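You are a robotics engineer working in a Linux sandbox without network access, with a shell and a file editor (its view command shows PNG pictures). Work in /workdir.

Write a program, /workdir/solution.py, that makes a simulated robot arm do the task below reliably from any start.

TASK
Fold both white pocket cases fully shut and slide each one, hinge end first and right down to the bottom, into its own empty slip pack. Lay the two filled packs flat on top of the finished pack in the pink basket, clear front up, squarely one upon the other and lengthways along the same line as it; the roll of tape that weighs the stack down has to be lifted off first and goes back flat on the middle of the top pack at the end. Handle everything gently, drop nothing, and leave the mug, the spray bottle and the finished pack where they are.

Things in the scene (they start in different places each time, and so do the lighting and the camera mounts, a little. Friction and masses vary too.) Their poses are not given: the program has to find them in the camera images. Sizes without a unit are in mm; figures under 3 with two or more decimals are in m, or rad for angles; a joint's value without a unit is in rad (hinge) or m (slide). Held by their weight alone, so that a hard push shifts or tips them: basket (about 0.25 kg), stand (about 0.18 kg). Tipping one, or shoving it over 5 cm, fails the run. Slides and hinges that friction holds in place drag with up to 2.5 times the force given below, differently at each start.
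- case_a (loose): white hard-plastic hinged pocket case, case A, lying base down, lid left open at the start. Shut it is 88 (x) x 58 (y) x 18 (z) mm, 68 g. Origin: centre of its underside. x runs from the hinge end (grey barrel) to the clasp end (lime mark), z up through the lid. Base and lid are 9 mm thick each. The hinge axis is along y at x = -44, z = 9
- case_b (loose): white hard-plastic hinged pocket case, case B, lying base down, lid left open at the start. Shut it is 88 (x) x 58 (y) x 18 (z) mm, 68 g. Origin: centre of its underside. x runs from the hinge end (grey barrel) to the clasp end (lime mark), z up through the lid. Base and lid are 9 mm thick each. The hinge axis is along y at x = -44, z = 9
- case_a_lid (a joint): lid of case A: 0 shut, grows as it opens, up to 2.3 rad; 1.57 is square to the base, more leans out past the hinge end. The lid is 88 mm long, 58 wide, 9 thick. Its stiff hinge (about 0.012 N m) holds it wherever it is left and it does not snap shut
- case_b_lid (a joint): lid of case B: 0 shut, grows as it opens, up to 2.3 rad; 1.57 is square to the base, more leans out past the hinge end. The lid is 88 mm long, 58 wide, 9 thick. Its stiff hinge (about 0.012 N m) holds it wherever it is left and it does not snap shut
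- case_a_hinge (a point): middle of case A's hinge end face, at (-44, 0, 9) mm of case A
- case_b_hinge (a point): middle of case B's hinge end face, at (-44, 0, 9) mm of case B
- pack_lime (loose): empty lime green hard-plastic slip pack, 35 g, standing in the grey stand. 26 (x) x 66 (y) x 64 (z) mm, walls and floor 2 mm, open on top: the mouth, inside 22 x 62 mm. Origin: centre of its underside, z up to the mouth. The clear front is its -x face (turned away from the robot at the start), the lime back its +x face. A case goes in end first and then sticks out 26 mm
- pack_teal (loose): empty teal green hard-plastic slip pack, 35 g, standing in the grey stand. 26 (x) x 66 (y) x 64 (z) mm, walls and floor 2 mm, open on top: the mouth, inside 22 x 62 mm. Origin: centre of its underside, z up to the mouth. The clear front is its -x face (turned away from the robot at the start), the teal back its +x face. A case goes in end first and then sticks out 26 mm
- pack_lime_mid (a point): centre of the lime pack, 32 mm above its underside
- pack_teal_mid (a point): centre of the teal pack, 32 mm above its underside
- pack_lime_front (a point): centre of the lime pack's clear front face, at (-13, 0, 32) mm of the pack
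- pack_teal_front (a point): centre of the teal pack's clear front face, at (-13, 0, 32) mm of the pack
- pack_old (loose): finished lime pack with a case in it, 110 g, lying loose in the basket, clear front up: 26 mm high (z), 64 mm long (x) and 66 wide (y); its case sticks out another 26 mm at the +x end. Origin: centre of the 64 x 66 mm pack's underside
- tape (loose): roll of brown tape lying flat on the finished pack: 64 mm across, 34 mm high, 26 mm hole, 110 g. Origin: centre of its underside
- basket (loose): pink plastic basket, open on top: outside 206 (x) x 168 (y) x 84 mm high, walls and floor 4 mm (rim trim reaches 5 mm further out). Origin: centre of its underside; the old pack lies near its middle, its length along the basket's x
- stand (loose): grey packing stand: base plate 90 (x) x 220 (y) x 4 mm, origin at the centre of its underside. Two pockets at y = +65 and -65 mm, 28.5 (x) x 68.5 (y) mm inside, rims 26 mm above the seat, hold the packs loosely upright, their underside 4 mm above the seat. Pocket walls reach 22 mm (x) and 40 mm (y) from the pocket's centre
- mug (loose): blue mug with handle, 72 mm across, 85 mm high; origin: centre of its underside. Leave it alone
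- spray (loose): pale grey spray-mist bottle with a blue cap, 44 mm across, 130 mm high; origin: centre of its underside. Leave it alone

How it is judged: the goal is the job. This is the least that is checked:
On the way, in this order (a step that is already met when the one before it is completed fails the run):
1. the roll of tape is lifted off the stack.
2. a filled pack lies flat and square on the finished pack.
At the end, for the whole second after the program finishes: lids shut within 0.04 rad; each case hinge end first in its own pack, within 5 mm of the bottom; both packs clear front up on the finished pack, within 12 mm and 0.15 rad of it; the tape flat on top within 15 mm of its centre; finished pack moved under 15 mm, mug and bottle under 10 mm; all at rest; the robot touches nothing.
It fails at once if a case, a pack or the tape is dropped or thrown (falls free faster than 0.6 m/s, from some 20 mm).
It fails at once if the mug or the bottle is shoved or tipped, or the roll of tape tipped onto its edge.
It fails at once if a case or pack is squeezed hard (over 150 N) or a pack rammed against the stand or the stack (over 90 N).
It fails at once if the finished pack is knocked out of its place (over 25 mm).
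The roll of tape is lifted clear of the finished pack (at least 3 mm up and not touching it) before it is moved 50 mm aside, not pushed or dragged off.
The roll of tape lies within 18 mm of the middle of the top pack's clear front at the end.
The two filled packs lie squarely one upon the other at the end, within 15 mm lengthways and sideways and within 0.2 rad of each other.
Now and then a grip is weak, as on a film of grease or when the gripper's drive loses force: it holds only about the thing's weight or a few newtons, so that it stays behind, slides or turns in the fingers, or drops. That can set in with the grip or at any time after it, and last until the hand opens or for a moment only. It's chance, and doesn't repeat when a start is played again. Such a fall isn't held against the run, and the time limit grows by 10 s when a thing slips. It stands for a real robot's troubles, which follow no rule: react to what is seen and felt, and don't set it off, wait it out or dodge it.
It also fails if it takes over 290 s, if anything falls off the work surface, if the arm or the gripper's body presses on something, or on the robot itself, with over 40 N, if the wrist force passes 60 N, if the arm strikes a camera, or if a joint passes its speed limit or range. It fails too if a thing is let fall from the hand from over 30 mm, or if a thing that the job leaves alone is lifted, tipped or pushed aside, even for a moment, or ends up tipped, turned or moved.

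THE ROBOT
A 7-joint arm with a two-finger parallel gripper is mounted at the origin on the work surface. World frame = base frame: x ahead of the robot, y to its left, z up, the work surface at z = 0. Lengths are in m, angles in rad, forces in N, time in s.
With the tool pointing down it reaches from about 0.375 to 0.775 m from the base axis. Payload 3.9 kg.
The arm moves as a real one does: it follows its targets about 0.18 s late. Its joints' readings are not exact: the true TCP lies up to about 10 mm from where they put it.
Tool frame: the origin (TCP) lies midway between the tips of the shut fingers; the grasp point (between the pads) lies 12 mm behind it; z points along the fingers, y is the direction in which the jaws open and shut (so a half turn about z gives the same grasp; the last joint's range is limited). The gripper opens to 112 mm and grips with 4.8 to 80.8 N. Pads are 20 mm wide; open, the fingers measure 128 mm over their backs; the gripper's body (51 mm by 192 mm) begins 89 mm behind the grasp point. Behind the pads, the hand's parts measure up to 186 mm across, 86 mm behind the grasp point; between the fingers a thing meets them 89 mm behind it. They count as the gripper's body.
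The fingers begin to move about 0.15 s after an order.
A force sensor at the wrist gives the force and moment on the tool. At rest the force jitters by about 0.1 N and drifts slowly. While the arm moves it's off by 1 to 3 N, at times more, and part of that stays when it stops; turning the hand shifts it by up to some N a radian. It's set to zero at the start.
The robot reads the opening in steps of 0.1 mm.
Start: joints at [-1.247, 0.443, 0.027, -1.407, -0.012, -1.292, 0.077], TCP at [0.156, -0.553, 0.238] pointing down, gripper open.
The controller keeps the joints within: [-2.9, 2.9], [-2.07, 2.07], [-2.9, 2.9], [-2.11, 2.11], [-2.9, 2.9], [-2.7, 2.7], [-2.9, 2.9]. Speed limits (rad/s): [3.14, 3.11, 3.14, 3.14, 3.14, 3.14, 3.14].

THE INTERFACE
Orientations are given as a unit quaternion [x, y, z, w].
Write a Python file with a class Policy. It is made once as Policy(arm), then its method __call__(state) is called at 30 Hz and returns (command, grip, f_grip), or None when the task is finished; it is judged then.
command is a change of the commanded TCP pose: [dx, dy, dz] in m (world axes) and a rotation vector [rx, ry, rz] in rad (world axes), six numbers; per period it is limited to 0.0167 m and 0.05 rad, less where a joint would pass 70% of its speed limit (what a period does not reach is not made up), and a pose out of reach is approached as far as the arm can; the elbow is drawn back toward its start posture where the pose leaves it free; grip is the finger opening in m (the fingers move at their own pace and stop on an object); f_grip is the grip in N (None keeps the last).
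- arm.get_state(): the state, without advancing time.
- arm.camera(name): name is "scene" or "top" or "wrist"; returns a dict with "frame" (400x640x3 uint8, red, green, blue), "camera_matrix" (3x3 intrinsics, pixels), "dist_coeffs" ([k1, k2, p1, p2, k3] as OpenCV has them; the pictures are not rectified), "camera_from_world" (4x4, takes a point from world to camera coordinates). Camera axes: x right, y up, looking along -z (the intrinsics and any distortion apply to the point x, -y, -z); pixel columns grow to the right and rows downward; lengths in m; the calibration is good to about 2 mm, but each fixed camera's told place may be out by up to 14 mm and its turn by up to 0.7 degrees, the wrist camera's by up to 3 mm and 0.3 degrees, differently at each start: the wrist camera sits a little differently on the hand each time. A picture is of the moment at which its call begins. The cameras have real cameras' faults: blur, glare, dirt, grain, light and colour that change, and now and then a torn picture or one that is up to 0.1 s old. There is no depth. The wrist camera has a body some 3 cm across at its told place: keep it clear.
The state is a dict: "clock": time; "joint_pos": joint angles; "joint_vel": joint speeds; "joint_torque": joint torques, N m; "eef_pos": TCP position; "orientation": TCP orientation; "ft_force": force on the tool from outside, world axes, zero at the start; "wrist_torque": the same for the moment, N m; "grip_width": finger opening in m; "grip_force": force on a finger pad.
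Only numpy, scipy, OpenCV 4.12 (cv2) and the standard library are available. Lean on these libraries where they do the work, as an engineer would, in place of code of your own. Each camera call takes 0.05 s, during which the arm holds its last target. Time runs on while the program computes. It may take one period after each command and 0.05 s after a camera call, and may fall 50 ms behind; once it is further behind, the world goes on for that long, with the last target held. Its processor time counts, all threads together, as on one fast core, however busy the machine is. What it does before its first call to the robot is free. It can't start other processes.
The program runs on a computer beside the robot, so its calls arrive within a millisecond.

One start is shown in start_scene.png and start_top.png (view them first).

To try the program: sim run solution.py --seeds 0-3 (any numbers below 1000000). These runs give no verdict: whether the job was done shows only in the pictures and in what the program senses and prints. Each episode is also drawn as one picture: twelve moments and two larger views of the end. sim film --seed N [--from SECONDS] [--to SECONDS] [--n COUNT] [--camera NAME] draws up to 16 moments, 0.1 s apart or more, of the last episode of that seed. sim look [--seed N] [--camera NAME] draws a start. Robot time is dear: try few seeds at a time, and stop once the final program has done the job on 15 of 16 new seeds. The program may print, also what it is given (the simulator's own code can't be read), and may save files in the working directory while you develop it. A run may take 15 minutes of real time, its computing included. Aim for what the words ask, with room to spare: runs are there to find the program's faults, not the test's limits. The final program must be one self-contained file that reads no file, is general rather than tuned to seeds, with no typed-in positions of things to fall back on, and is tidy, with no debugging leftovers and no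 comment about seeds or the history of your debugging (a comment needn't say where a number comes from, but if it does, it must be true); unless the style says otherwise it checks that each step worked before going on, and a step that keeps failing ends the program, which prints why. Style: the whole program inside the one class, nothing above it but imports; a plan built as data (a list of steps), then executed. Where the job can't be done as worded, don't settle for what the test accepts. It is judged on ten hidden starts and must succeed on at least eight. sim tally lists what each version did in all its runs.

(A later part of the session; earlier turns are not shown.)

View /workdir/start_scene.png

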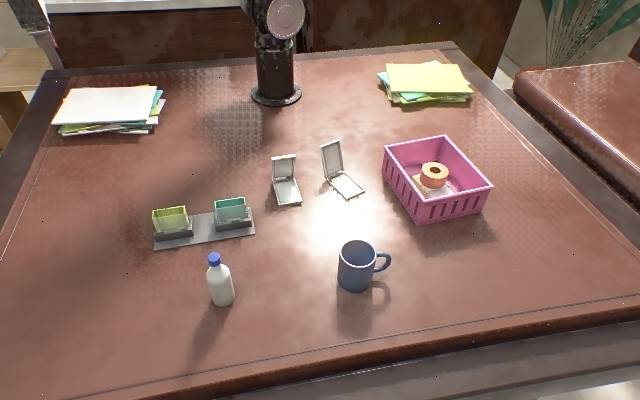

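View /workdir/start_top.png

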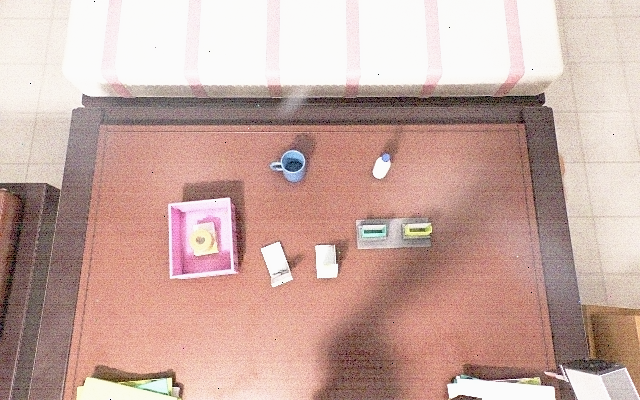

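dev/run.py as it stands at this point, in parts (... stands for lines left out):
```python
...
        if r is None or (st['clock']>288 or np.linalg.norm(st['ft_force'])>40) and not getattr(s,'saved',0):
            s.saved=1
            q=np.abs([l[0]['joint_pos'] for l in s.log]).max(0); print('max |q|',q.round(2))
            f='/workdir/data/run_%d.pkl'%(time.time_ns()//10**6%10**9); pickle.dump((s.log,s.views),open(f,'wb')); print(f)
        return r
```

```bash
cd /workdir; cp solution.py dev/v1_solution.py; python3 - <<'EOF'
import sys; sys.path.insert(0,'dev')
from ed import *
between("    STAND_TILT =","    # Edges of one finger",'''    STAND_TILT = np.radians(25)
    BENCH_TILT = STAND_TILT - np.pi / 2
    BENCH_HEADING = np.radians(105)     # from the radial direction; keeps the wrist joints in range
    SHOULDER, HAND_LENGTH = np.array([0, 0, .277]), .351
    WRIST_REACH = (.44, .82)            # shoulder to wrist, short of the elbow's limits
    WORK_AREA = ((.52, 0), (.22, .52))  # centre and half size of the table in front of the robot
    HAND_ROW = 325                      # the gripper's body fills the wrist picture below this row
    GRIP, LIGHT_GRIP = 20., 6.          # N on a pad
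    BUMP, TOUCH = 22., 2.5              # N at the wrist
    TRIES = 4
''')
between("        self.things, self.cases","        self.job =",'''        self.things, self.cases, self.packs, self.stacked = {}, [], [], []
        self.held = self.bench = self.parking = None
''')
between("    def make_plan","    # ------------------------------------------------------------------ motion",'''    def make_plan(self):
        """The steps: name, action, its arguments, and the step to go back to if it fails."""
        plan = [("survey the table", self.survey, (), None),
                ("lift the tape off", self.park_tape, (), None),
                ("find the finished pack", self.find_stack, (), None)]
        for n in (0, 1):
            shut = f"shut case {n + 1}"
            plan += [(shut, self.shut_case, (n,), None),
                     (f"put case {n + 1} on the bench", self.bench_case, (n,), shut),
                     (f"slide case {n + 1} into its pack", self.fill_pack, (n,), shut)]
        for n in (1, 0):
            lay = f"lay pack {n + 1} flat"
            plan += [(lay, self.lay_pack, (n,), None),
                     (f"stack pack {n + 1}", self.stack_pack, (n,), lay)]
        return plan + [("put the tape back", self.return_tape, (), None)]

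    def execute(self, plan):
        names = [step[0] for step in plan]
        failures = dict.fromkeys(names, 0)
        index = 0
        while index < len(plan):
            name, action, arguments, back_to = plan[index]
            try:
                yield from action(*arguments)
                print(f"{self.state['clock']:5.1f} s  done: {name}")
                index += 1
            except self.Setback as setback:
                print(f"{self.state['clock']:5.1f} s  could not {name}: {setback}")
                failures[name] += 1
                if not (yield from self.free_hand()):
                    print("Giving up: the hand cannot be got free.")
                    return
                if failures[name] == self.TRIES:
                    print(f"Giving up: failed {self.TRIES} times to {name}.")
                    return
                index = names.index(back_to or name)

    # ------------------------------------------------------------------- steps

    def survey(self):
        """Look over the work area, calibrate the wrist camera on the fingers and find everything."""
        fixed = [self.look(name) for name in ("top", "scene")]
        self.things, self.floor = {}, 0.
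        views = yield from self.sweep()
        self.calibrate(views)
        self.find_things(views)
        self.find_bystanders(fixed)
        self.bench, self.parking = self.choose_bench(), None
        self.parking = self.choose_parking()

    def park_tape(self):
        yield from self.locate("tape")
        if not self.lies_at("tape", self.parking, .04):
            yield from self.move("tape", self.parking)
            yield from self.locate("tape")
            if not self.lies_at("tape", self.parking, .04):
                raise self.Setback("it does not lie where it was put")

    def find_stack(self):
        yield from self.locate("finished pack")
        self.stacked = ["finished pack"]

    def shut_case(self, n):
        """Swing the lid forward by its edges, which keeps the case from sliding, then press it home."""
        name = self.cases[n]
        case = self.things[name]
        if case.lost is not None and np.linalg.norm(case.lost - self.things[self.packs[n]].pose[:2, 3]) < .05:
            yield from self.inspect_pack(n)
        if name not in self.things:
            return
        yield from self.locate(name)
        if case.kind == "case" and case.fallen:
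            yield from self.bench_case(n)
        elif case.kind == "open case" and case.play > 1.2:
            yield from self.swing_lid(name)
            yield from self.locate(name, plays=case.play + np.linspace(-.1, .3, 5))
            if case.play > 1.3:
                raise self.Setback("the lid did not come along")
        if case.kind == "open case" or case.fallen:
            yield from self.press_lid(name)
            yield from self.locate(name)

    def bench_case(self, n):
        name, place = self.cases[n], self.bench @ self.frame((.044, 0, .009), np.pi)
        if name in self.things and not self.lies_at(name, place, .015, .1):
            yield from self.move(name, place)

    def fill_pack(self, n):
        name = self.cases[n]
        if name in self.things:
            yield from self.grip_clasp_end(name)
            yield from self.insert(self.packs[n])
            if not (yield from self.inspect_pack(n, here=True)):
                self.things[name].lost = self.target[:2].copy()
                raise self.Setback("the case is not in the pack")

    def lay_pack(self, n):
        """Leave a filled pack lying clear front up with its case at the bottom, on the bench or on the stack."""
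        name, place = self.packs[n], self.bench @ self.frame((.04, 0, .013), np.pi)
        pack = self.things[name]
        if pack.lost is None and not self.is_flat(pack.pose) and not pack.fallen:
            yield from self.inspect_pack(n, here=True)
        else:
            yield from self.locate(name)
        if not self.lies_at(name, place, .03, .3) and (not self.lies_at(name, self.next_on_stack(), .04, .6)
                                                       or pack.face_down or pack.play > .003):
            in_basket = np.linalg.norm((pack.pose - self.things["basket"].pose)[:2, 3]) < .12
            yield from self.move(name, place)
            if in_basket:
                yield from self.locate(self.stacked[-1])
            yield from self.locate(name)
        if pack.face_down or pack.play > .003:
            yield from self.stand_up(name)
            yield from self.move(name, place)
            yield from self.locate(name)
        if not self.is_flat(pack.pose) or pack.face_down or pack.play > .003:
            raise self.Setback("it does not lie clear front up with the case at the bottom")

    def stack_pack(self, n):
        name, place = self.packs[n], self.next_on_stack()
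        pack = self.things[name]
        if not self.lies_at(name, place, .004, .04):
            yield from self.move(name, place)
            yield from self.locate(name)
        if not self.lies_at(name, place, .005, .06) or pack.face_down or pack.play > .004:
            raise self.Setback("it does not lie squarely on the stack")
        self.stacked.append(name)

    def return_tape(self):
        top = self.stacked[-1]
        place = self.things[top].pose @ self.frame((0, 0, .030))
        yield from self.locate("tape")
        if not self.lies_at("tape", place, .005):
            yield from self.move("tape", place)
            yield from self.locate("tape")
        if not self.lies_at("tape", place, .007):
            raise self.Setback("it does not lie on the middle of the top pack")

    def next_on_stack(self):
        """Where the next pack goes: on the top one, square to the finished one."""
        return self.things["finished pack"].pose @ self.frame((0, 0, .026 * len(self.stacked)))

    def lies_at(self, name, place, shift, turn=np.pi):
        pose = self.things[name].pose
        off = np.linalg.inv(place) @ pose
        return (self.is_flat(pose) and np.linalg.norm(off[:2, 3]) < shift and abs(off[2, 3]) < .008
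                and abs(self.yaw_of(off)) <= turn)

    # -------------------------------------------------------------------- lids

    def swing_lid(self, name):
        case = self.things[name]
        hinge, yaw, angle = case.pose @ self.frame((-.044, 0, .009)), self.yaw_of(case.pose), case.play

        def aim(side, tilt, turned):
            point = self.apply(hinge @ self.frame(pitch=turned - angle), (.066, 0, .0045))
            return self.advanced(self.aim_at(point, yaw + np.pi * (side < 0), side * (tilt + turned)), .012)

        def swing(start):
            turns = np.arange(0, min(angle - .7, 1.) + .01, .05)
            return list(itertools.takewhile(lambda a: self.usable(a, name, .012), (aim(*start, t) for t in turns)))

        self.opening = .08
        aims = max(map(swing, itertools.product((1, -1), (-.1, -.2, 0, -.3, .1, .2, .3))), key=len)
        if len(aims) < 6:
            raise self.Setback("there is no room to swing the lid")
        yield from self.travel(aims[0] + (0, 0, .045, 0, 0))
        yield from self.take(name, aims[0], self.LIGHT_GRIP)
        yield from self.follow(aims, rate=1.)
        yield from self.settle()
        yield from self.release()
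        case.play = angle - .05 * (len(aims) - 1)
        yield from self.glide(self.advanced(self.target, -.04) + (0, 0, .01, 0, 0))

    def press_lid(self, name):
        """Push the lid down along its arc with the fingertips and feel that it is home."""
        case = self.things[name]
        self.opening = .016
        if case.kind == "open case":
            hinge = case.pose @ self.frame((-.044, 0, .009))

            def aim(angle, gap=0.):
                corner = self.apply(hinge @ self.frame(pitch=-angle), (.072, 0, .009 + gap))
                return self.overhead(corner - .010 * case.pose[:3, 0], self.yaw_of(case.pose))

            yield from self.travel(aim(case.play, .014))
            yield from self.follow([aim(angle) for angle in np.linspace(max(case.play, .1), .1, 15)], .07)
            case.kind, case.pose, case.play = "case", case.pose @ self.frame((0, 0, .009)), 0.
        else:
            yield from self.travel(self.overhead(case.pose[:3, 3] + (0, 0, .03), self.yaw_of(case.pose)))
        shut = case.pose[2, 3] + .009
        pressed = yield from self.lower(shut)
        yield from self.glide(self.target + (0, 0, .015, 0, 0))
        if pressed is None or pressed > shut + .005:
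            case.lost = case.pose[:2, 3]
            raise self.Setback("the lid did not go right down")
        if not case.fallen:
            self.set_floor(pressed - .018)

    def set_floor(self, height):
        """Take a better value for the height at which the arm meets the table."""
        for pose in (self.bench, self.parking, *(thing.pose for thing in self.things.values())):
            pose[2, 3] += height - self.floor
        self.floor = height

    # ----------------------------------------------------------------- filling

    def lean_to(self, name, along, height):
        """Lean the hand over the +x end of a thing on the bench; returns the view and the aim for a grip."""
        thing = self.things[name]

        def grip():
            point = (*self.apply(thing.pose, (along, 0, 0))[:2], self.floor + height)
            return self.aim_at(point, self.yaw_of(thing.pose) + np.pi, self.BENCH_TILT)

        self.opening = .088
        yield from self.travel(grip() + np.r_[.02 * thing.pose[:2, 0], .018, 0, 0])
        yield from self.settle()
        view = self.look()
        if not self.refit(name, [view], (.01, .01, .0015, 0, 0, .1, 0)):
            thing.lost = thing.pose[:2, 3]
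            raise self.Setback(f"{name} does not lie where it was put")
        return view, grip()

    def grip_clasp_end(self, name):
        case = self.things[name]
        view, grip = yield from self.lean_to(name, .026, .011)
        mark, *flanks = (self.colour(view, case.pose, (.044, y, .003)) @ (0, 1, -1) for y in (0, -.018, .018))
        if case.fallen and mark - np.mean(flanks) < .015:
            case.pose, case.fallen = case.pose @ self.frame(yaw=np.pi), False
            raise self.Setback("its hinge end is where its clasp end should be")
        yield from self.take(name, grip)

    def insert(self, name):
        """Line the held case up over a pack by camera, feel it past the rim and lower it to the bottom."""
        pack = self.things[name]

        def over_mouth(gap):
            point = self.apply(pack.pose, (0, 0, .064 + .044 + gap))
            return self.carrying_to(self.frame(point, self.yaw_of(pack.pose), -np.pi / 2))

        def line_up():
            yield from self.settle(.001)
            view = self.look()
            self.measure_grasp(view)
            depth = .044 - np.linalg.inv(self.held.grasp)[0, 3]
            if abs(over_mouth(0)[4] - self.STAND_TILT) > .2 or depth > .025:
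                raise self.Setback("the case has slipped in the fingers")
            self.refit_empty_pack(name, view)

        yield from self.lift(over_mouth(.034))
        yield from self.travel(over_mouth(.034))
        yield from line_up()
        yield from self.glide(over_mouth(.006), .08)
        for offset in ((0, 0), (0, 0), (.0025, 0), (-.0025, 0), (0, .0025), (0, -.0025)):
            yield from line_up()
            yield from self.glide(over_mouth(.004) + (*offset, 0, 0, 0), .05)
            yield from self.settle(.0005)
            if (yield from self.lower(over_mouth(0)[2], .005)) is None:
                break
            yield from self.glide(self.target + (0, 0, .005, 0, 0))
        else:
            raise self.Setback("the case keeps landing on the pack's rim")
        bottom = over_mouth(-.062)[2]
        reached = yield from self.lower(bottom, force=4.)
        if reached is not None and reached > bottom + .010:
            raise self.Setback("the case sticks in the pack")
        yield from self.release()

    def inspect_pack(self, n, here=False):
        """See whether a pack in the stand has its case in it, and if so treat the two as one thing from now on."""
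        name = self.packs[n]
        pack = self.things[name]
        pose = pack.pose @ self.frame((0, 0, .032), pitch=-np.pi / 2) if pack.kind == "pack" else pack.pose
        aim = self.aim_at(pose[:3, 3] + (0, 0, .075), self.yaw_of(pose) + np.pi, self.STAND_TILT)
        if not here or np.linalg.norm((aim - self.target)[:2]) > .03:
            self.opening = .088
            yield from self.travel(aim)
        yield from self.settle()
        view, others = self.look(), self.surroundings(name, self.cases[n])
        filled = self.fit("filled pack", self.around(pose, .003, (0., .005)), [view],
                          (.003, .003, .001, 0, .03, .03, .003), others)
        if pack.kind == "pack":
            empty = self.fit("pack", self.around(pack.pose, .003), [view], (.003, .003, .001, 0, .03, .03, 0), others)
            if filled.share < .45 or filled.evidence < empty.evidence:
                return False
            del self.things[self.cases[n]]
        elif filled.share < .45:
            pack.lost = pose[:2, 3]
            raise self.Setback(f"the {name} is not in the stand")
        pack.kind, pack.pose, pack.play = "filled pack", filled.pose, max(filled.play, 0.)
        return True

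    def stand_up(self, name):
        """Stand a filled pack on its bottom: the case slides home, and either face can then be gripped for."""
        pack = self.things[name]
        _, grip = yield from self.lean_to(name, .002, .013)
        yield from self.take(name, grip)
        yield from self.put_down(self.bench @ self.frame((.02, 0, .032), np.pi, -np.pi / 2))
        if pack.face_down:
            pack.pose, pack.face_down = pack.pose * (1, -1, -1, 1), False
        pack.play = 0.

    # ---------------------------------------------------------------- handling

    def move(self, name, place):
        """Pick a thing up, however it lies, and put it down at place."""
        grip, self.opening, place = self.choose_grip(name, place)
        yield from self.travel(np.r_[grip[:2], np.clip(self.target[2], grip[2] + .035, grip[2] + .07), grip[3:]])
        yield from self.take(name, grip)
        self.held.refuges += [place] * self.is_flat(place)
        yield from self.put_down(place)

    def choose_grip(self, name, place):
        """The most upright grip near the centre of mass that the arm can both take and let go of at place."""
        thing = self.things[name]
        tape, flat = thing.kind == "tape", self.is_flat(thing.pose)
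        centre = (.008 * (thing.kind == "filled pack" and flat), 0, 0)
        options = []
        for spin, tilt, twist in itertools.product(range(4), np.linspace(-1, 1, 11) * self.STAND_TILT,
                                                   range(4 if tape else 1)):
            turned = thing.pose @ self.frame(yaw=spin * np.pi / 2)
            if abs(turned[2, 1]) < .4:
                size, middle = self.span(thing, turned[:3, 1])
                point = self.apply(thing.pose, centre)
                point += turned[:3, 1] * (middle - point @ turned[:3, 1])
                aim, goal = self.aim_at(point, self.yaw_of(turned), tilt), place @ self.frame(yaw=twist * np.pi / 2)
                end = self.aim_of(goal @ np.linalg.inv(thing.pose) @ self.tool(aim))
                cost = (abs(tilt) + 1.2 * abs(end[4]) + .1 * abs(end[3] - aim[3]) + .1 * abs(aim[3] - self.target[3])
                        + (size > .07))
                if size < .098 and end[4] > self.BENCH_TILT - .13:
                    options.append((cost, size, aim, end, goal))
        for _, size, aim, end, goal in sorted(options, key=lambda option: option[0]):
            for gap, depth in itertools.product((.024, .012), (.011, .008, .0055, .002, 0., -.003)):
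                self.opening = min(size + gap, .112)
                if all(self.usable(self.advanced(a, depth), name, .003) for a in (aim, end)):
                    return self.advanced(aim, depth), self.opening, goal
        raise self.Setback(f"there is no way to grip {name} as it lies")

    def span(self, thing, direction):
        """A thing's size along a direction, and where its middle is along it."""
        reach = self.edges(self.parts(thing.kind, thing.pose, thing.play))[0] @ direction
        return np.ptp(reach), (reach.min() + reach.max()) / 2

    def take(self, name, grip, force=GRIP):
        """Move the open fingers onto a thing and close them."""
        thing = self.things[name]
        yield from self.wait_for_fingers()
        if np.linalg.norm(self.target[:3] - self.state["eef_pos"]) > .003:
            yield from self.settle()
        yield from self.glide(grip, .07, guard=10.)
        yield from self.settle(.0015)
        across = self.tool(grip)[:3, 1]
        axis = np.argmax(np.abs(across @ thing.pose[:3, :3]))
        width, middle = self.span(thing, thing.pose[:3, axis])
        self.opening, self.squeeze = width - .0065, force
        yield from self.wait_for_fingers()
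        if not -.004 < self.state["grip_width"] - width < (.004 if self.is_flat(thing.pose) else .01):
            thing.lost = thing.pose[:2, 3]
            raise self.Setback(f"the fingers closed to {1000 * self.state['grip_width']:.0f} mm on {name}")
        # The jaws turn the thing square to them and centre it.
        grasp = np.linalg.inv(self.measured_tool()) @ thing.pose
        side = np.sign(grasp[1, axis])
        grasp[:3, :3] = Rotation.align_vectors([(0, side, 0)], [grasp[:3, axis]])[0].as_matrix() @ grasp[:3, :3]
        grasp[1, 3] = side * (thing.pose[:3, 3] @ thing.pose[:3, axis] - middle)
        self.held = Record(name=name, grasp=grasp, first=grasp, width=self.state["grip_width"],
                           refuges=[thing.pose] * self.is_flat(thing.pose))

    def release(self):
        self.opening, self.held = min(self.held.width + .02, .112), None
        yield from self.wait_for_fingers()

    def carrying_to(self, place):
        """The aim that brings the held thing to place; after a slip, the one that would have."""
        slipped = self.slip(self.held.first) > .008 and place[2, 3] < self.floor + .11
        return self.aim_of(place @ np.linalg.inv(self.held.first if slipped else self.held.grasp))

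    def lift(self, goal):
        """Raise the held thing high enough for the way to goal and see that it came along."""
        for _ in range(3):
            before = self.held.grasp
            yield from self.glide(self.route(goal)[0] + (0, 0, .002, 0, 0), .15, guard=1.5 * self.BUMP)
            yield from self.settle()
            self.measure_grasp(self.look())
            if self.slip(before) < .007:
                return
            if self.is_flat(self.things[self.held.name].pose):
                break
        raise self.Setback(f"{self.held.name} slips in the fingers")

    def put_down(self, place):
        hover = self.carrying_to(place) + (0, 0, .018, 0, 0)
        yield from self.lift(hover)
        yield from self.follow(self.route(hover))
        yield from self.set_down(place)

    def set_down(self, place):
        """Lower the held thing onto place and let go; if it has turned in the fingers, fold it down on its foot."""
        thing = self.things[self.held.name]
        yield from self.settle()
        self.measure_grasp(self.look())
        slipped = self.slip(self.held.first) > .008
        aim = self.carrying_to(place)
        tool = self.tool(aim)
        pose, pad = tool @ self.held.grasp, self.apply(tool, (0, 0, -.01))
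        level = self.edges(self.parts(thing.kind, place, thing.play))[0][:, 2].min()
        points = np.vstack([self.edges(self.parts(thing.kind, pose, thing.play))[0], pose[:3, 3]]) - pad
        foot, angle = points[:, 2].argmin(), self.difference(place, pose)[3:] @ tool[:3, 1]
        turned = [Rotation.from_rotvec(a * tool[:3, 1]).apply(points) for a in np.linspace(0, angle, 12)]
        anchor = place[:2, 3] + (turned[-1][foot] - turned[-1][-1])[:2]
        aims = np.array([aim + (*np.r_[anchor - p[foot, :2], level - p[:, 2].min()] - pad, 0, 0) for p in turned])
        aims[:, 2] = np.maximum(aims[:, 2], level + .001 + .01 * abs(np.sin(aim[4])))
        yield from self.glide(np.r_[aims[0, :2], max(self.target[2], aims[0, 2] + .005), aims[0, 3:]])
        if self.target[2] > aims[0, 2] + .02:
            yield from self.glide(aims[0] + (0, 0, .012, 0, 0), .12, guard=10.)
        yield from self.lower(aims[0, 2], .002 if slipped else .006)
        if abs(angle) > .1:
            self.squeeze = self.LIGHT_GRIP
            yield from self.follow(aims + (0, 0, .002, 0, 0), .06)
            yield from self.settle()
        thing.pose = place.copy()
        yield from self.release()
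        yield from self.glide(self.target + (0, 0, .035, 0, 0))

    def free_hand(self):
        """After a setback: put down whatever is held, open the fingers and rise. Tells whether that worked."""
        for _ in range(self.TRIES):
            try:
                if self.held:
                    yield from self.set_aside()
                self.opening = min(max(self.opening, self.state["grip_width"] + .024), .112)
                yield from self.wait_for_fingers()
                yield from self.glide(self.target + (0, 0, np.clip(.13 - self.target[2], 0, .06), 0, 0), .1)
                return True
            except self.Setback as setback:
                print(f"{self.state['clock']:5.1f} s  could not free the hand: {setback}")
        return False

    def set_aside(self):
        """Put the held thing down at the nearest safe place, so that it can be gripped afresh."""
        thing = self.things[self.held.name]
        pose = self.measured_tool() @ self.held.grasp
        drop = (pose - thing.pose)[:3, 3]
        if thing.kind == "open case":
            yield from self.release()
        elif not self.is_flat(thing.pose) and np.linalg.norm(drop[:2]) < .006 and drop[2] < .02:
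            yield from self.lower(self.target[2] - max(drop[2], 0), .001)
            yield from self.release()
        else:
            place = min(self.held.refuges, key=lambda p: np.linalg.norm((p - pose)[:2, 3]))
            yield from self.travel(self.route(self.carrying_to(place) + (0, 0, .018, 0, 0))[-1])
            yield from self.set_down(place)

    def measure_grasp(self, view):
        """Measure how the held thing sits in the fingers; it can slide down and turn between the pads."""
        thing = self.things[self.held.name]
        pad = view.tool @ self.frame((0, 0, -.01))
        from_pad = np.linalg.inv(pad) @ view.tool @ self.held.grasp

        def fit(turns, slides, doubt, keep):
            starts = [(self.frame((0, 0, -slide)) @ pad @ self.frame(pitch=turn) @ from_pad, thing.play)
                      for turn in turns for slide in slides]
            return self.fit(thing.kind, starts, [view], (doubt, .001, doubt, 0, 12 * doubt, .004, 0),
                            axes=view.tool[:3, :3], reach=5, keep=keep)

        found = fit([0], [0], .001, 1)
        for turns, slides in ((np.linspace(-.1, .1, 5), (-.003, 0, .004)),
                              (np.linspace(-1.6, 1.6, 33), (0, .007, .014, .021))):
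            if found.share < .72:
                other = fit(turns, slides, .003, 3)
                found = other if other.evidence > 1.2 * found.evidence + 3 else found
        if found.share > .45:
            self.held.grasp = np.linalg.inv(view.tool) @ found.pose

    def slip(self, before):
        """How far any part of the held thing is from where an earlier grasp had it."""
        thing = self.things[self.held.name]
        now, then = (self.edges(self.parts(thing.kind, grasp, thing.play))[0] for grasp in (self.held.grasp, before))
        return np.linalg.norm(now - then, axis=1).max()

''')
between('''        if self.held and self.state["grip_width"] <''',"    def back_off",'''        if self.held and self.state["grip_width"] < self.held.width - .004:
            name, self.held = self.held.name, None
            self.things[name].lost = np.array(self.state["eef_pos"][:2])
            yield from self.halt()
            raise self.Setback(f"{name} slipped out of the fingers")

''')
between("    def wait_for_fingers","    # ------------------------------------------------------------ free",'''    def wait_for_fingers(self):
        """Wait until the fingers have reached their opening or have stopped on something."""
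        widths = []
        while abs(self.state["grip_width"] - self.opening) > .002 and len(widths) < 60:
            yield from self.tick(1.5 * self.BUMP)
            widths.append(self.state["grip_width"])
            if len(widths) > 9 and abs(widths[-1] - widths[-3]) < .0002:
                break

''')
rep("    def surroundings(self",'''    def usable(self, aim, ignore, margin):
        """Whether the arm can take an aim with the last joint in range and the hand clear of things."""
        wound = aim[3] - np.arctan2(aim[1], aim[0])
        in_range = 1.3 < wound < 2.3 if aim[4] < -.6 else abs(wound) < 2.4 and aim[4] < 1
        return in_range and self.spare_reach([aim]) > 0 and self.clearance([aim], ignore) > margin

    def surroundings(self''')
rep("if name not in ignore and not (self.held","if name not in ignore and thing.lost is None and not (self.held")
rep('''max(self.opening, self.state["grip_width"])
        points = self.edges(self.parts("hand outline", np.eye(4), opening))[0][::5]''','''self.opening
        points = self.edges(self.parts("hand outline", np.eye(4), round(opening, 3)))[0][::3]''')
rep("                return spot\n",'                return self.frame((*spot, self.floor + .017), self.yaw_of(self.things["basket"].pose))\n')
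rep("self.choose_bench(), None\n        self.parking = self.choose_parking()","self.choose_bench()\n        self.parking = self.choose_parking()")
rep("self.bench, self.parking = self.choose_bench()","self.bench = self.choose_bench()")
rep("    def calibrate(self",'''    def sweep(self):
        """Views of the whole work area, high above everything on it."""
        (x, y), (_, half) = self.WORK_AREA
        views = []
        yield from self.glide(self.target + (0, 0, max(.21 - self.target[2], 0), 0, 0))
        for side in np.linspace(-.55, .55, 4) * (1 if self.target[1] < y else -1):
            yield from self.travel(np.array([x, y + side * half, .21, 0, 0]))
            yield from self.settle()
            views.append(self.look())
        return views

    def calibrate(self''')
rep("def find_furniture(self","def find_things(self")
rep('''        self.floor = 0.
        stand = find''','''        stand = find''')
rep('''self.things[kind] = Record(kind=kind, pose=self.frame((*min(pairs)[1:], self.floor)), play=0.)''','''self.things[kind] = self.new_thing(kind, self.frame((*min(pairs)[1:], self.floor)))''')
rep('''            return Record(kind=kind, pose=place[0], play=place[1], share=np.mean(weights > 0),
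                          evidence=np.sum(weights * np.exp(-(offsets / slack) ** 2 / 2) - .15))''','''            return self.new_thing(kind, *place, share=np.mean(weights > 0),
                                  evidence=np.sum(weights * np.exp(-(offsets / slack) ** 2 / 2) - .15))''')
rep('''    def sweep(self):''','''    @staticmethod
    def new_thing(kind, pose, play=0., **rating):
        """lost is where to search for a thing that went astray; fallen marks one that was found that way."""
        return Record(kind=kind, pose=pose, play=play, lost=None, fallen=False, face_down=False, **rating)

    def sweep(self):''')
between("    def locate(self","    # ------------------------------------------------------------------ vision",'''    def locate(self, name, plays=None):
        """Bring a thing's pose up to date from just above it; search for it if it is not there."""
        thing = self.things[name]
        if thing.lost is None and (yield from self.look_closely(name, plays)):
            return
        yield from self.search(name)
        if self.is_flat(thing.pose):
            yield from self.look_closely(name)

    def look_closely(self, name, plays=None):
        thing = self.things[name]
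        if not self.is_flat(thing.pose):
            return False
        top = self.edges(self.parts(thing.kind, thing.pose, thing.play))[0][:, 2].max()
        play = {"open case": .2, "filled pack": .003}.get(thing.kind, 0)
        above = self.frame((*thing.pose[:2, 3], top), self.overhead(thing.pose[:3, 3], self.yaw_of(thing.pose))[3])
        self.opening = .088
        views = []
        for shift in ((-.012, 0, .035), (-.012, .05, .07), (-.012, -.05, .07)):
            yield from self.travel(self.overhead(self.apply(above, shift), self.yaw_of(above)))
            yield from self.settle()
            yield from self.wait_for_fingers()
            views.append(self.look())
            if self.refit(name, views, (.01, .01, 0, 0, 0, .1 * (thing.kind != "tape"), play), plays):
                if thing.kind == "filled pack":
                    middle, band, case = (self.colour(views[-1], thing.pose, point) for point in
                                          ((0, 0, .013), (-.027, 0, .013), (.045, 0, .008)))
                    thing.face_down = np.linalg.norm(middle - case) > 2 * np.linalg.norm(middle - band) + .03
                return True
        return False

    def around(self, pose, step, plays=(0.,)):
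        """Starts for a fit: a pose and its neighbours on the table."""
        return [(self.frame((x, y, 0)) @ pose, play)
                for x, y in itertools.product((-step, 0, step), repeat=2) for play in plays]

    def refit(self, name, views, doubt, plays=None):
        """Fit a thing near where it is thought to be; tells whether it is there."""
        thing = self.things[name]
        starts = self.around(thing.pose, .006, [thing.play] if plays is None else plays)
        found = self.fit(thing.kind, starts, views, doubt, self.surroundings(name))
        if found.share > .5:
            thing.pose, thing.play = found.pose, found.play
        return found.share > .5

    def refit_empty_pack(self, name, view):
        """Measure the pack under the held case; the stand, being larger, gives the better height."""
        stand, pack = self.things["stand"], self.things[name]
        load = self.parts("case", view.tool @ self.held.grasp)
        base = self.fit("stand", self.around(stand.pose, .003), [view], (.004, .004, .002, 0, 0, .02, 0),
                        self.surroundings("stand") + load, reach=5, keep=2)
        if base.share > .4:
            for other in self.packs:
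                self.things[other].pose = base.pose @ np.linalg.inv(stand.pose) @ self.things[other].pose
            stand.pose, pack.pose[2, 3] = base.pose, base.pose[2, 3] + .004
        found = self.fit("pack", self.around(pack.pose, .0015), [view], (.002, .002, .0003, 0, 0, .03, 0),
                         self.surroundings(name) + load, reach=3)
        if found.share < .35:
            raise self.Setback(f"the {name} is not to be seen in the stand")
        pack.pose = found.pose

    def search(self, name):
        """Find a thing that went astray: first round where it was lost, then over the whole work area."""
        thing = self.things[name]
        spot = thing.lost = thing.pose[:2, 3] if thing.lost is None else thing.lost
        bearing, radius = np.arctan2(spot[1], spot[0]), np.clip(np.linalg.norm(spot) - .01, .44, .7)
        views, self.opening = [], .112
        for side in (-.06, .06):
            yield from self.travel(self.overhead(self.apply(self.frame(yaw=bearing), (radius, side, .18)), bearing))
            yield from self.settle()
            views.append(self.look())
        found = self.recognise(name, views, spot, (.13, .15))
        if not found:
            views = yield from self.sweep()
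            found = self.recognise(name, views, *self.WORK_AREA)
        if not found:
            raise self.Setback(f"{name} is nowhere to be seen")
        thing.kind, thing.pose, thing.play, thing.lost, thing.fallen = found.kind, found.pose, found.play, None, True

    def recognise(self, name, views, centre, span):
        """The best fit of a thing, flat, leaning or on end, that is not inside one of the other things."""
        thing, others = self.things[name], self.surroundings(name)
        kind = "case" if thing.kind == "open case" else thing.kind
        outline, half, end = {"case": ([("loop", (.088, .058, 0))], .009, (.018, .058, .088)),
                              "filled pack": ([("loop", (.09, .064, 0))], .013, (.018, .058, .09)),
                              "tape": ([("ring", (.064, .064, 0)), ("ring", (.026, .026, 0))], .017, None)}[kind]
        top = self.things[self.stacked[-1] if self.stacked else "finished pack"].pose
        levels = [self.floor, top[2, 3] + .013]

        def resting(pose, level, play=0.):
            low = self.edges(self.parts(kind, pose, play))[0][:, 2].min()
            return self.frame((0, 0, level - low)) @ pose, play

        groups = [(kind, self.around(thing.pose, .006))] if thing.kind == kind else []
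        for height in (0., .015, levels[1] - self.floor):
            for x, y, yaw in self.scan(views, outline, self.floor + height + 2 * half, centre, span)[:4]:
                level = levels[int(height > .02 and np.linalg.norm(top[:2, 3] - (x, y)) < .04)]
                spots = [self.frame((x, y, 0), yaw + turn) for turn in (0, np.pi)]
                leans = [self.frame(yaw=-a) @ self.frame(pitch=p) @ self.frame(yaw=a) if kind != "tape"
                         else self.frame(yaw=a, pitch=p) for p in ((.25, .5, .75) if height else ())
                         for a in np.arange(0, 6.2, np.pi / (4 if kind == "tape" else 2))]
                plays = np.arange(0, .041, .008) if kind == "filled pack" else [0.]
                starts = [resting(spot @ self.frame((shift - .013 * (kind == "filled pack"), 0, 0)), level, play)
                          for spot in spots for play in plays for shift in {0, -play}]
                groups += [(kind, starts), (kind, [resting(spot @ lean, level) for spot in spots for lean in leans])]
                if kind == "case" and not height:
                    groups.append(("open case", [(self.frame((0, 0, level)) @ spot, angle)
                                                 for spot in spots for angle in np.arange(.2, 2.35, .15)]))
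        for x, y, yaw in self.scan(views, [("loop", (*end[:2], 0))], self.floor + end[2], centre, span)[:3] if end else ():
            away = np.pi * (np.cos(yaw - np.arctan2(y, x)) > 0)
            groups.append((kind, [resting(self.frame((x, y, 0), yaw + away, -np.pi / 2), self.floor)]))
        fits = [self.fit(k, starts, views, (.01, .01, .006, .1, .1, .1, {"open case": .1, "filled pack": .004}.get(k, 0)),
                         others, keep=1 + (len(starts) > 12)) for k, starts in groups if starts]
        core = np.array(list(itertools.product((-.018, 0, .018), (-.018, 0, .018), (0,))))
        fits = [f for f in fits if f.share > .55 and f.evidence > 15 and (f.kind != "open case" or f.play > .15)
                and self.distance(self.apply(f.pose, core), others) > 0
                or f.share > .55 and np.linalg.norm((f.pose - thing.pose)[:3, 3]) < .008]
        found = max(fits, key=lambda f: f.evidence, default=None)
        if found and found.pose[2, 2] > np.cos(.12):
            low = found.pose[2, 3] - half * (found.kind != "open case")
            level = min(*levels, self.floor + .004, key=lambda z: abs(z - low))
            if abs(level - low) < .006:
                found.pose = self.frame(found.pose[:3, 3] + (0, 0, level - low), self.yaw_of(found.pose))
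        return found

''')
rep('''    @staticmethod
    def project(view''','''    def colour(self, view, pose, point):
        """Shares of red, green and blue at a point of a thing."""
        pixel = self.project(view, self.apply(pose, point))
        pixel = np.clip(pixel, 0, np.array(view.image.shape[1::-1]) - 1)
        rgb = np.median(cv2.getRectSubPix(view.image, (5, 5), tuple(pixel)), (0, 1)) + 5.
        return rgb / rgb.sum()

    @staticmethod
    def project(view''')
rep('''    def aim_of(self, tool):''','''    def overhead(self, point, yaw):
        """An upright aim at yaw or its opposite, whichever winds the last joint less."""
        return self.aim_at(point, yaw + np.pi * (np.cos(yaw - np.arctan2(point[1], point[0])) < 0), 0)

    def advanced(self, aim, distance):
        """An aim moved along the fingers."""
        return aim + np.r_[distance * self.tool(aim)[:3, 2], 0, 0]

    @staticmethod
    def is_flat(pose):
        return bool(pose[2, 2] > .998)

    def aim_of(self, tool):''')
rep('''                    print("resync", error)\n''','')
rep('''        case = self.things[name]
        if case.lost is not None and np.linalg.norm(case.lost - self.things[self.packs[n]].pose[:2, 3]) < .05:
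            yield from self.inspect_pack(n)
        if name not in self.things:
            return
''','''        case = self.things[name]
        if case.lost is not None and np.linalg.norm(case.lost - self.things[self.packs[n]].pose[:2, 3]) < .05:
            if (yield from self.inspect_pack(n)):
                return
''')
save()
EOF
cat > dev/run.py <<'EOF'
import sys, os, pickle, time, copy, traceback, numpy as np
sys.path.insert(0,'/workdir')
import solution
class Policy(solution.Policy):
    def __init__(s,arm):
        np.set_printoptions(suppress=True,precision=4,linewidth=170)
        s.log=[]; s.views=[]; s.pending=None; s.notes=[]; s.fits=[]
        s.file='/workdir/data/run_%d.pkl'%(time.time_ns()//10**6%10**9); print(s.file)
        super().__init__(arm)
    def note(s,*a): s.notes.append((s.state['clock'],' '.join(map(str,a))))
    def look(s,camera='wrist'):
        v=super().look(camera)
        s.pending=dict(t=s.state['clock'],camera=camera,view={k:x for k,x in vars(v).items() if k!='tensor'},before=copy.deepcopy(s.things),held0=copy.deepcopy(s.held),floor=s.floor,stacked=list(s.stacked))
        s.views.append(s.pending)
        return v
    def fit(s,kind,starts,*a,**k):
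        f=super().fit(kind,starts,*a,**k); s.fits.append(f); return f
    def refit(s,name,*a,**k):
        p=s.things[name].pose.copy(); r=super().refit(name,*a,**k); f=s.fits[-1]
        s.note('refit',name,((f.pose-p)[:3,3]*1000).round(1),'yaw %.3f play %.4f share %.2f'%(s.yaw_of(np.linalg.inv(p)@f.pose),f.play,f.share)); return r
    def measure_grasp(s,v):
        n=len(s.fits); super().measure_grasp(v); d=s.difference(s.held.grasp,s.held.first)
        s.note('grasp',s.held.name,(d[:3]*1000).round(1),'pitch %.3f slip %.1f'%(d[4],1000*s.slip(s.held.first)),['%.2f/%.0f'%(f.share,f.evidence) for f in s.fits[n:]])
    def inspect_pack(s,*a,**k):
        n=len(s.fits); r=yield from super().inspect_pack(*a,**k); s.note('inspect',r,['%.2f/%.0f/%.4f'%(f.share,f.evidence,f.play) for f in s.fits[n:]]); return r
    def refit_empty_pack(s,name,v):
        p=s.things[name].pose.copy(); super().refit_empty_pack(name,v); s.note('pack',((s.things[name].pose-p)[:3,3]*1000).round(1),['%.2f'%f.share for f in s.fits[-2:]])
    def lower(s,e,*a,**k):
        r=yield from super().lower(e,*a,**k); s.note('lower',r and round((r-e)*1000,1),s.held and s.held.name,'xyerr',((s.state['eef_pos']-s.target[:3])[:2]*1000).round(1)); return r
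    def colour(s,*a):
        c=super().colour(*a); s.note('colour',a[2],c.round(3)); return c
    def choose_grip(s,*a):
        r=super().choose_grip(*a); s.note('grip',a[0],r[0],round(r[1],3)); return r
    def recognise(s,*a):
        f=super().recognise(*a); print('   recognise',a[0],f and (f.kind,f.pose[:3,3],'z',f.pose[:3,2].round(2),'yaw %.2f play %.3f share %.2f ev %.0f'%(s.yaw_of(f.pose),f.play,f.share,f.evidence))); return f
    def fault(s,r): return r
    def __call__(s,st):
        try: r=super().__call__(st)
        except Exception: traceback.print_exc(file=sys.stdout); r=None
        if s.pending: s.pending.update(things=copy.deepcopy(s.things),held=copy.deepcopy(s.held)); s.pending=None
        s.log.append((dict(st),s.target.copy(),s.opening,s.held.name if s.held else None))
        if r is None or (st['clock']>288 or np.linalg.norm(st['ft_force'])>40) and not getattr(s,'saved',0):
            s.saved=1
            pickle.dump((s.log,s.views),open(s.file,'wb'))
            open(s.file[:-3]+'txt','w').write('\n'.join('%.1f %s'%n for n in s.notes)+'\nmax |q| %s\n'%np.abs([l[0]['joint_pos'] for l in s.log]).max(0).round(2))
        return r and s.fault(r)
EOF
sim run dev/run.py --seeds 3; cat $(ls -t data/run_*.txt|head -1)
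```

```text
seed 3: ran (229.1 s, 8.25 s of it while the program computed)
  peaks (forces smoothed over 0.04 s; joint_speed as a share of its limit): {'wrist_N': 59.5, 'joint_speed': 0.68}
  printed:
    /workdir/data/run_223270662.pkl
      9.5 s  done: survey the table
     23.9 s  done: lift the tape off
     26.4 s  done: find the finished pack
     42.4 s  done: shut case 1
     51.6 s  done: put case 1 on the bench
     73.4 s  done: slide case 1 into its pack
     89.8 s  done: shut case 2
     99.3 s  done: put case 2 on the bench
    137.7 s  could not slide case 2 into its pack: the case keeps landing on the pack's rim
    154.6 s  done: shut case 2
    154.6 s  done: put case 2 on the bench
    159.7 s  could not slide case 2 into its pack: case B does not lie where it was put
       recognise case B ('case', array([ 0.4086, -0.2512,  0.0244]), 'z', array([-0.11, -0.41,  0.91]), 'yaw -1.93 play 0.000 share 0.80 ev 121')
    181.5 s  could not shut case 2: the lid did not go right down
       recognise case B ('open case', array([ 0.4075, -0.248 ,  0.0091]), 'z', array([-0.03, -0.21,  0.98]), 'yaw 1.21 play 0.097 share 0.66 ev 127')
    193.2 s  could not shut case 2: the hand met 25 N
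       recognise case B ('case', array([ 0.4056, -0.2496,  0.024 ]), 'z', array([-0.11, -0.39,  0.91]), 'yaw -1.95 play 0.000 share 0.77 ev 115')
    213.4 s  could not shut case 2: the lid did not go right down
       recognise case B ('open case', array([ 0.4082, -0.2485,  0.0063]), 'z', array([0., 0., 1.]), 'yaw 1.22 play 0.174 share 0.71 ev 138')
    226.3 s  could not shut case 2: the hand met 31 N
    Giving up: failed 4 times to shut case 2.
seed 3 drawn, picture: /workdir/pics/film_20_3.png
1 run
13.1 refit tape [-2.2 -2.5  0. ] yaw -0.000 play 0.0000 share 0.74
13.1 grip tape [0.5435 0.2859 0.0404 0.007  0.    ] 0.088
17.3 grasp tape [-0.3  0.1 -0.5] pitch 0.002 slip 0.6 ['0.72/25']
19.3 grasp tape [ 0.1  0.3 -1.1] pitch 0.003 slip 1.2 ['0.82/33']
22.0 lower 2.2 tape xyerr [ 0.2 -0.1]
23.9 refit tape [-0.3  0.3  0. ] yaw -0.000 play 0.0000 share 0.80
26.4 refit finished pack [-1.2 -1.3  0. ] yaw 0.002 play 0.0012 share 0.64
26.4 colour (0, 0, 0.013) [0.344 0.33  0.326]
26.4 colour (-0.027, 0, 0.013) [0.384 0.41  0.206]
26.4 colour (0.045, 0, 0.008) [0.345 0.329 0.326]
29.3 refit case A [ 0.8 -1.1  0. ] yaw 0.011 play 1.7817 share 0.81
37.8 refit case A [-0.1 -2.   0. ] yaw -0.003 play 0.8267 share 0.75
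40.9 lower 1.0 None xyerr [0.4 0.3]
42.4 refit case A [2.5 0.3 0. ] yaw -0.002 play 0.0000 share 0.77
42.4 grip case A [ 0.4902 -0.0405  0.0089  0.2088  0.    ] 0.082
45.9 grasp case A [ 0.2  0.3 -0.5] pitch -0.001 slip 0.6 ['0.83/41']
49.5 grasp case A [-0.1  0.4 -0.7] pitch 0.009 slip 1.2 ['0.85/40']
50.9 lower 1.0 case A xyerr [-1.   0.1]
55.9 refit case A [-4.1 -5.1 -2.9] yaw 0.001 play 0.0000 share 0.87
55.9 colour (0.044, 0, 0.003) [0.477 0.45  0.072]
55.9 colour (0.044, -0.018, 0.003) [0.412 0.311 0.277]
55.9 colour (0.044, 0.018, 0.003) [0.413 0.311 0.275]
60.3 grasp case A [ 0.2  0.2 -0.3] pitch -0.005 slip 0.7 ['0.88/51']
64.6 grasp case A [ 0.2 -0.1 -0.3] pitch 0.000 slip 0.4 ['0.82/51']
64.6 pack [1.6 1.1 2.1] ['0.77', '0.83']
66.0 grasp case A [-0.2 -0.3 -0.4] pitch -0.000 slip 0.6 ['0.81/47']
66.0 pack [-0.  -0.   0.3] ['0.76', '0.76']
69.5 lower None case A xyerr [-0.2  0.1]
72.4 lower -0.5 case A xyerr [0.2 1. ]
73.4 inspect True ['0.79/40/-0.0016', '0.59/22/0.0000']
76.5 refit case B [-0.2  0.4  0. ] yaw 0.015 play 1.9300 share 0.80
84.9 refit case B [ 0.7 -0.1  0. ] yaw -0.009 play 0.9757 share 0.88
88.3 lower 1.0 None xyerr [ 0.4 -1.7]
89.8 refit case B [-1.9  0.1  0. ] yaw 0.011 play 0.0000 share 0.89
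89.8 grip case B [ 0.5553  0.1041  0.0098 -0.3237  0.    ] 0.082
93.2 grasp case B [ 0.4  0.3 -0.7] pitch -0.007 slip 1.2 ['0.86/41']
96.7 grasp case B [ 0.2  0.5 -0.9] pitch 0.004 slip 1.2 ['0.85/41']
98.5 lower 0.0 case B xyerr [-0.2  0. ]
103.9 refit case B [-3.  -5.3 -3.4] yaw -0.002 play 0.0000 share 0.90
103.9 colour (0.044, 0, 0.003) [0.477 0.459 0.064]
103.9 colour (0.044, -0.018, 0.003) [0.419 0.311 0.269]
103.9 colour (0.044, 0.018, 0.003) [0.402 0.316 0.282]
108.3 grasp case B [-1.6  0.4  0. ] pitch -0.012 slip 2.1 ['0.77/44']
111.6 grasp case B [-0.8  0.2 -0.1] pitch 0.011 slip 1.4 ['0.63/33', '0.65/36', '0.69/41']
111.6 pack [-1.2  1.2 -1.3] ['0.77', '0.73']
112.9 grasp case B [-1.3  0.1 -0.3] pitch 0.003 slip 1.5 ['0.66/36', '0.69/38', '0.69/38']
112.9 pack [-1.3 -0.2  0. ] ['0.79', '0.41']
116.2 lower 2.4 case B xyerr [-0.2 -1.1]
118.1 grasp case B [-1.3  0.3 -1.3] pitch 0.031 slip 2.8 ['0.69/37', '0.66/38', '0.72/41']
118.1 pack [-2.4  0.5  0.2] ['0.78', '0.69']
120.7 lower 3.4 case B xyerr [0.7 1. ]
122.6 grasp case B [-0.9  0.2 -1.5] pitch 0.036 slip 2.7 ['0.70/38', '0.69/37', '0.69/37']
122.6 pack [-0.1 -0.3 -0.1] ['0.76', '0.73']
124.8 lower 2.5 case B xyerr [0.5 1.1]
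126.6 grasp case B [-0.8  0.3 -1.6] pitch 0.039 slip 2.8 ['0.71/38', '0.68/36', '0.68/39']
126.6 pack [0.2 0.2 0. ] ['0.76', '0.73']
129.1 lower 4.7 case B xyerr [-0.5  1.2]
130.9 grasp case B [-0.4  0.4 -1.5] pitch 0.032 slip 2.5 ['0.70/42', '0.71/43', '0.71/43']
130.9 pack [ 1.5  0.6 -0. ] ['0.75', '0.82']
133.4 lower 4.6 case B xyerr [-0.  -0.7]
135.4 grasp case B [ 0.1  0.4 -1.6] pitch 0.032 slip 2.8 ['0.70/42', '0.70/42', '0.70/42']
135.4 pack [1.3 1.3 0. ] ['0.75', '0.71']
137.6 lower 2.3 case B xyerr [-0.5  0.6]
141.2 grasp case B [ 0.1  0.6 -1.4] pitch 0.036 slip 2.8 ['0.72/43', '0.72/44', '0.72/44']
145.9 lower -5.8 case B xyerr [ 0.3 -0.1]
152.6 refit case B [5.5 6.  0. ] yaw -0.069 play 0.0000 share 0.39
154.6 refit case B [3.3 7.9 0. ] yaw 0.021 play 0.0000 share 0.53
159.7 refit case B [-0.3 -1.9  0.3] yaw -0.038 play 0.0000 share 0.43
166.4 grip case B [ 0.4094 -0.249   0.0194 -1.9294  0.4363] 0.082
174.0 grasp case B [ 1.2  0.9 -2.4] pitch -0.048 slip 4.9 ['0.52/17', '0.68/27', '0.63/24']
175.7 grasp case B [ 1.1  0.6 -2.4] pitch -0.182 slip 10.8 ['0.45/14', '0.86/43']
177.6 lower 0.8 case B xyerr [0.1 0.1]
181.3 lower 12.9 None xyerr [ 0.4 -1.2]
192.7 lower 15.0 None xyerr [ 0.  -2.8]
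199.5 grip case B [ 0.4059 -0.249   0.0221 -1.9497  0.3491] 0.082
207.2 grasp case B [ 0.3  0.7 -2.1] pitch -0.108 slip 7.0 ['0.42/12', '0.74/29']
207.8 grasp case B [ 0.4  0.8 -2.6] pitch -0.109 slip 7.5 ['0.74/30']
209.6 grasp case B [ 1.3  0.5 -2. ] pitch -0.111 slip 7.4 ['0.82/44']
211.1 lower 7.3 case B xyerr [ 0.6 -0.8]
213.2 lower 12.2 None xyerr [ 0.5 -0.1]
224.7 refit case B [ 1.3 -0.8  0. ] yaw -0.027 play 0.1829 share 0.74
max |q| [1.56 1.16 0.75 2.03 0.62 2.12 2.44]
```

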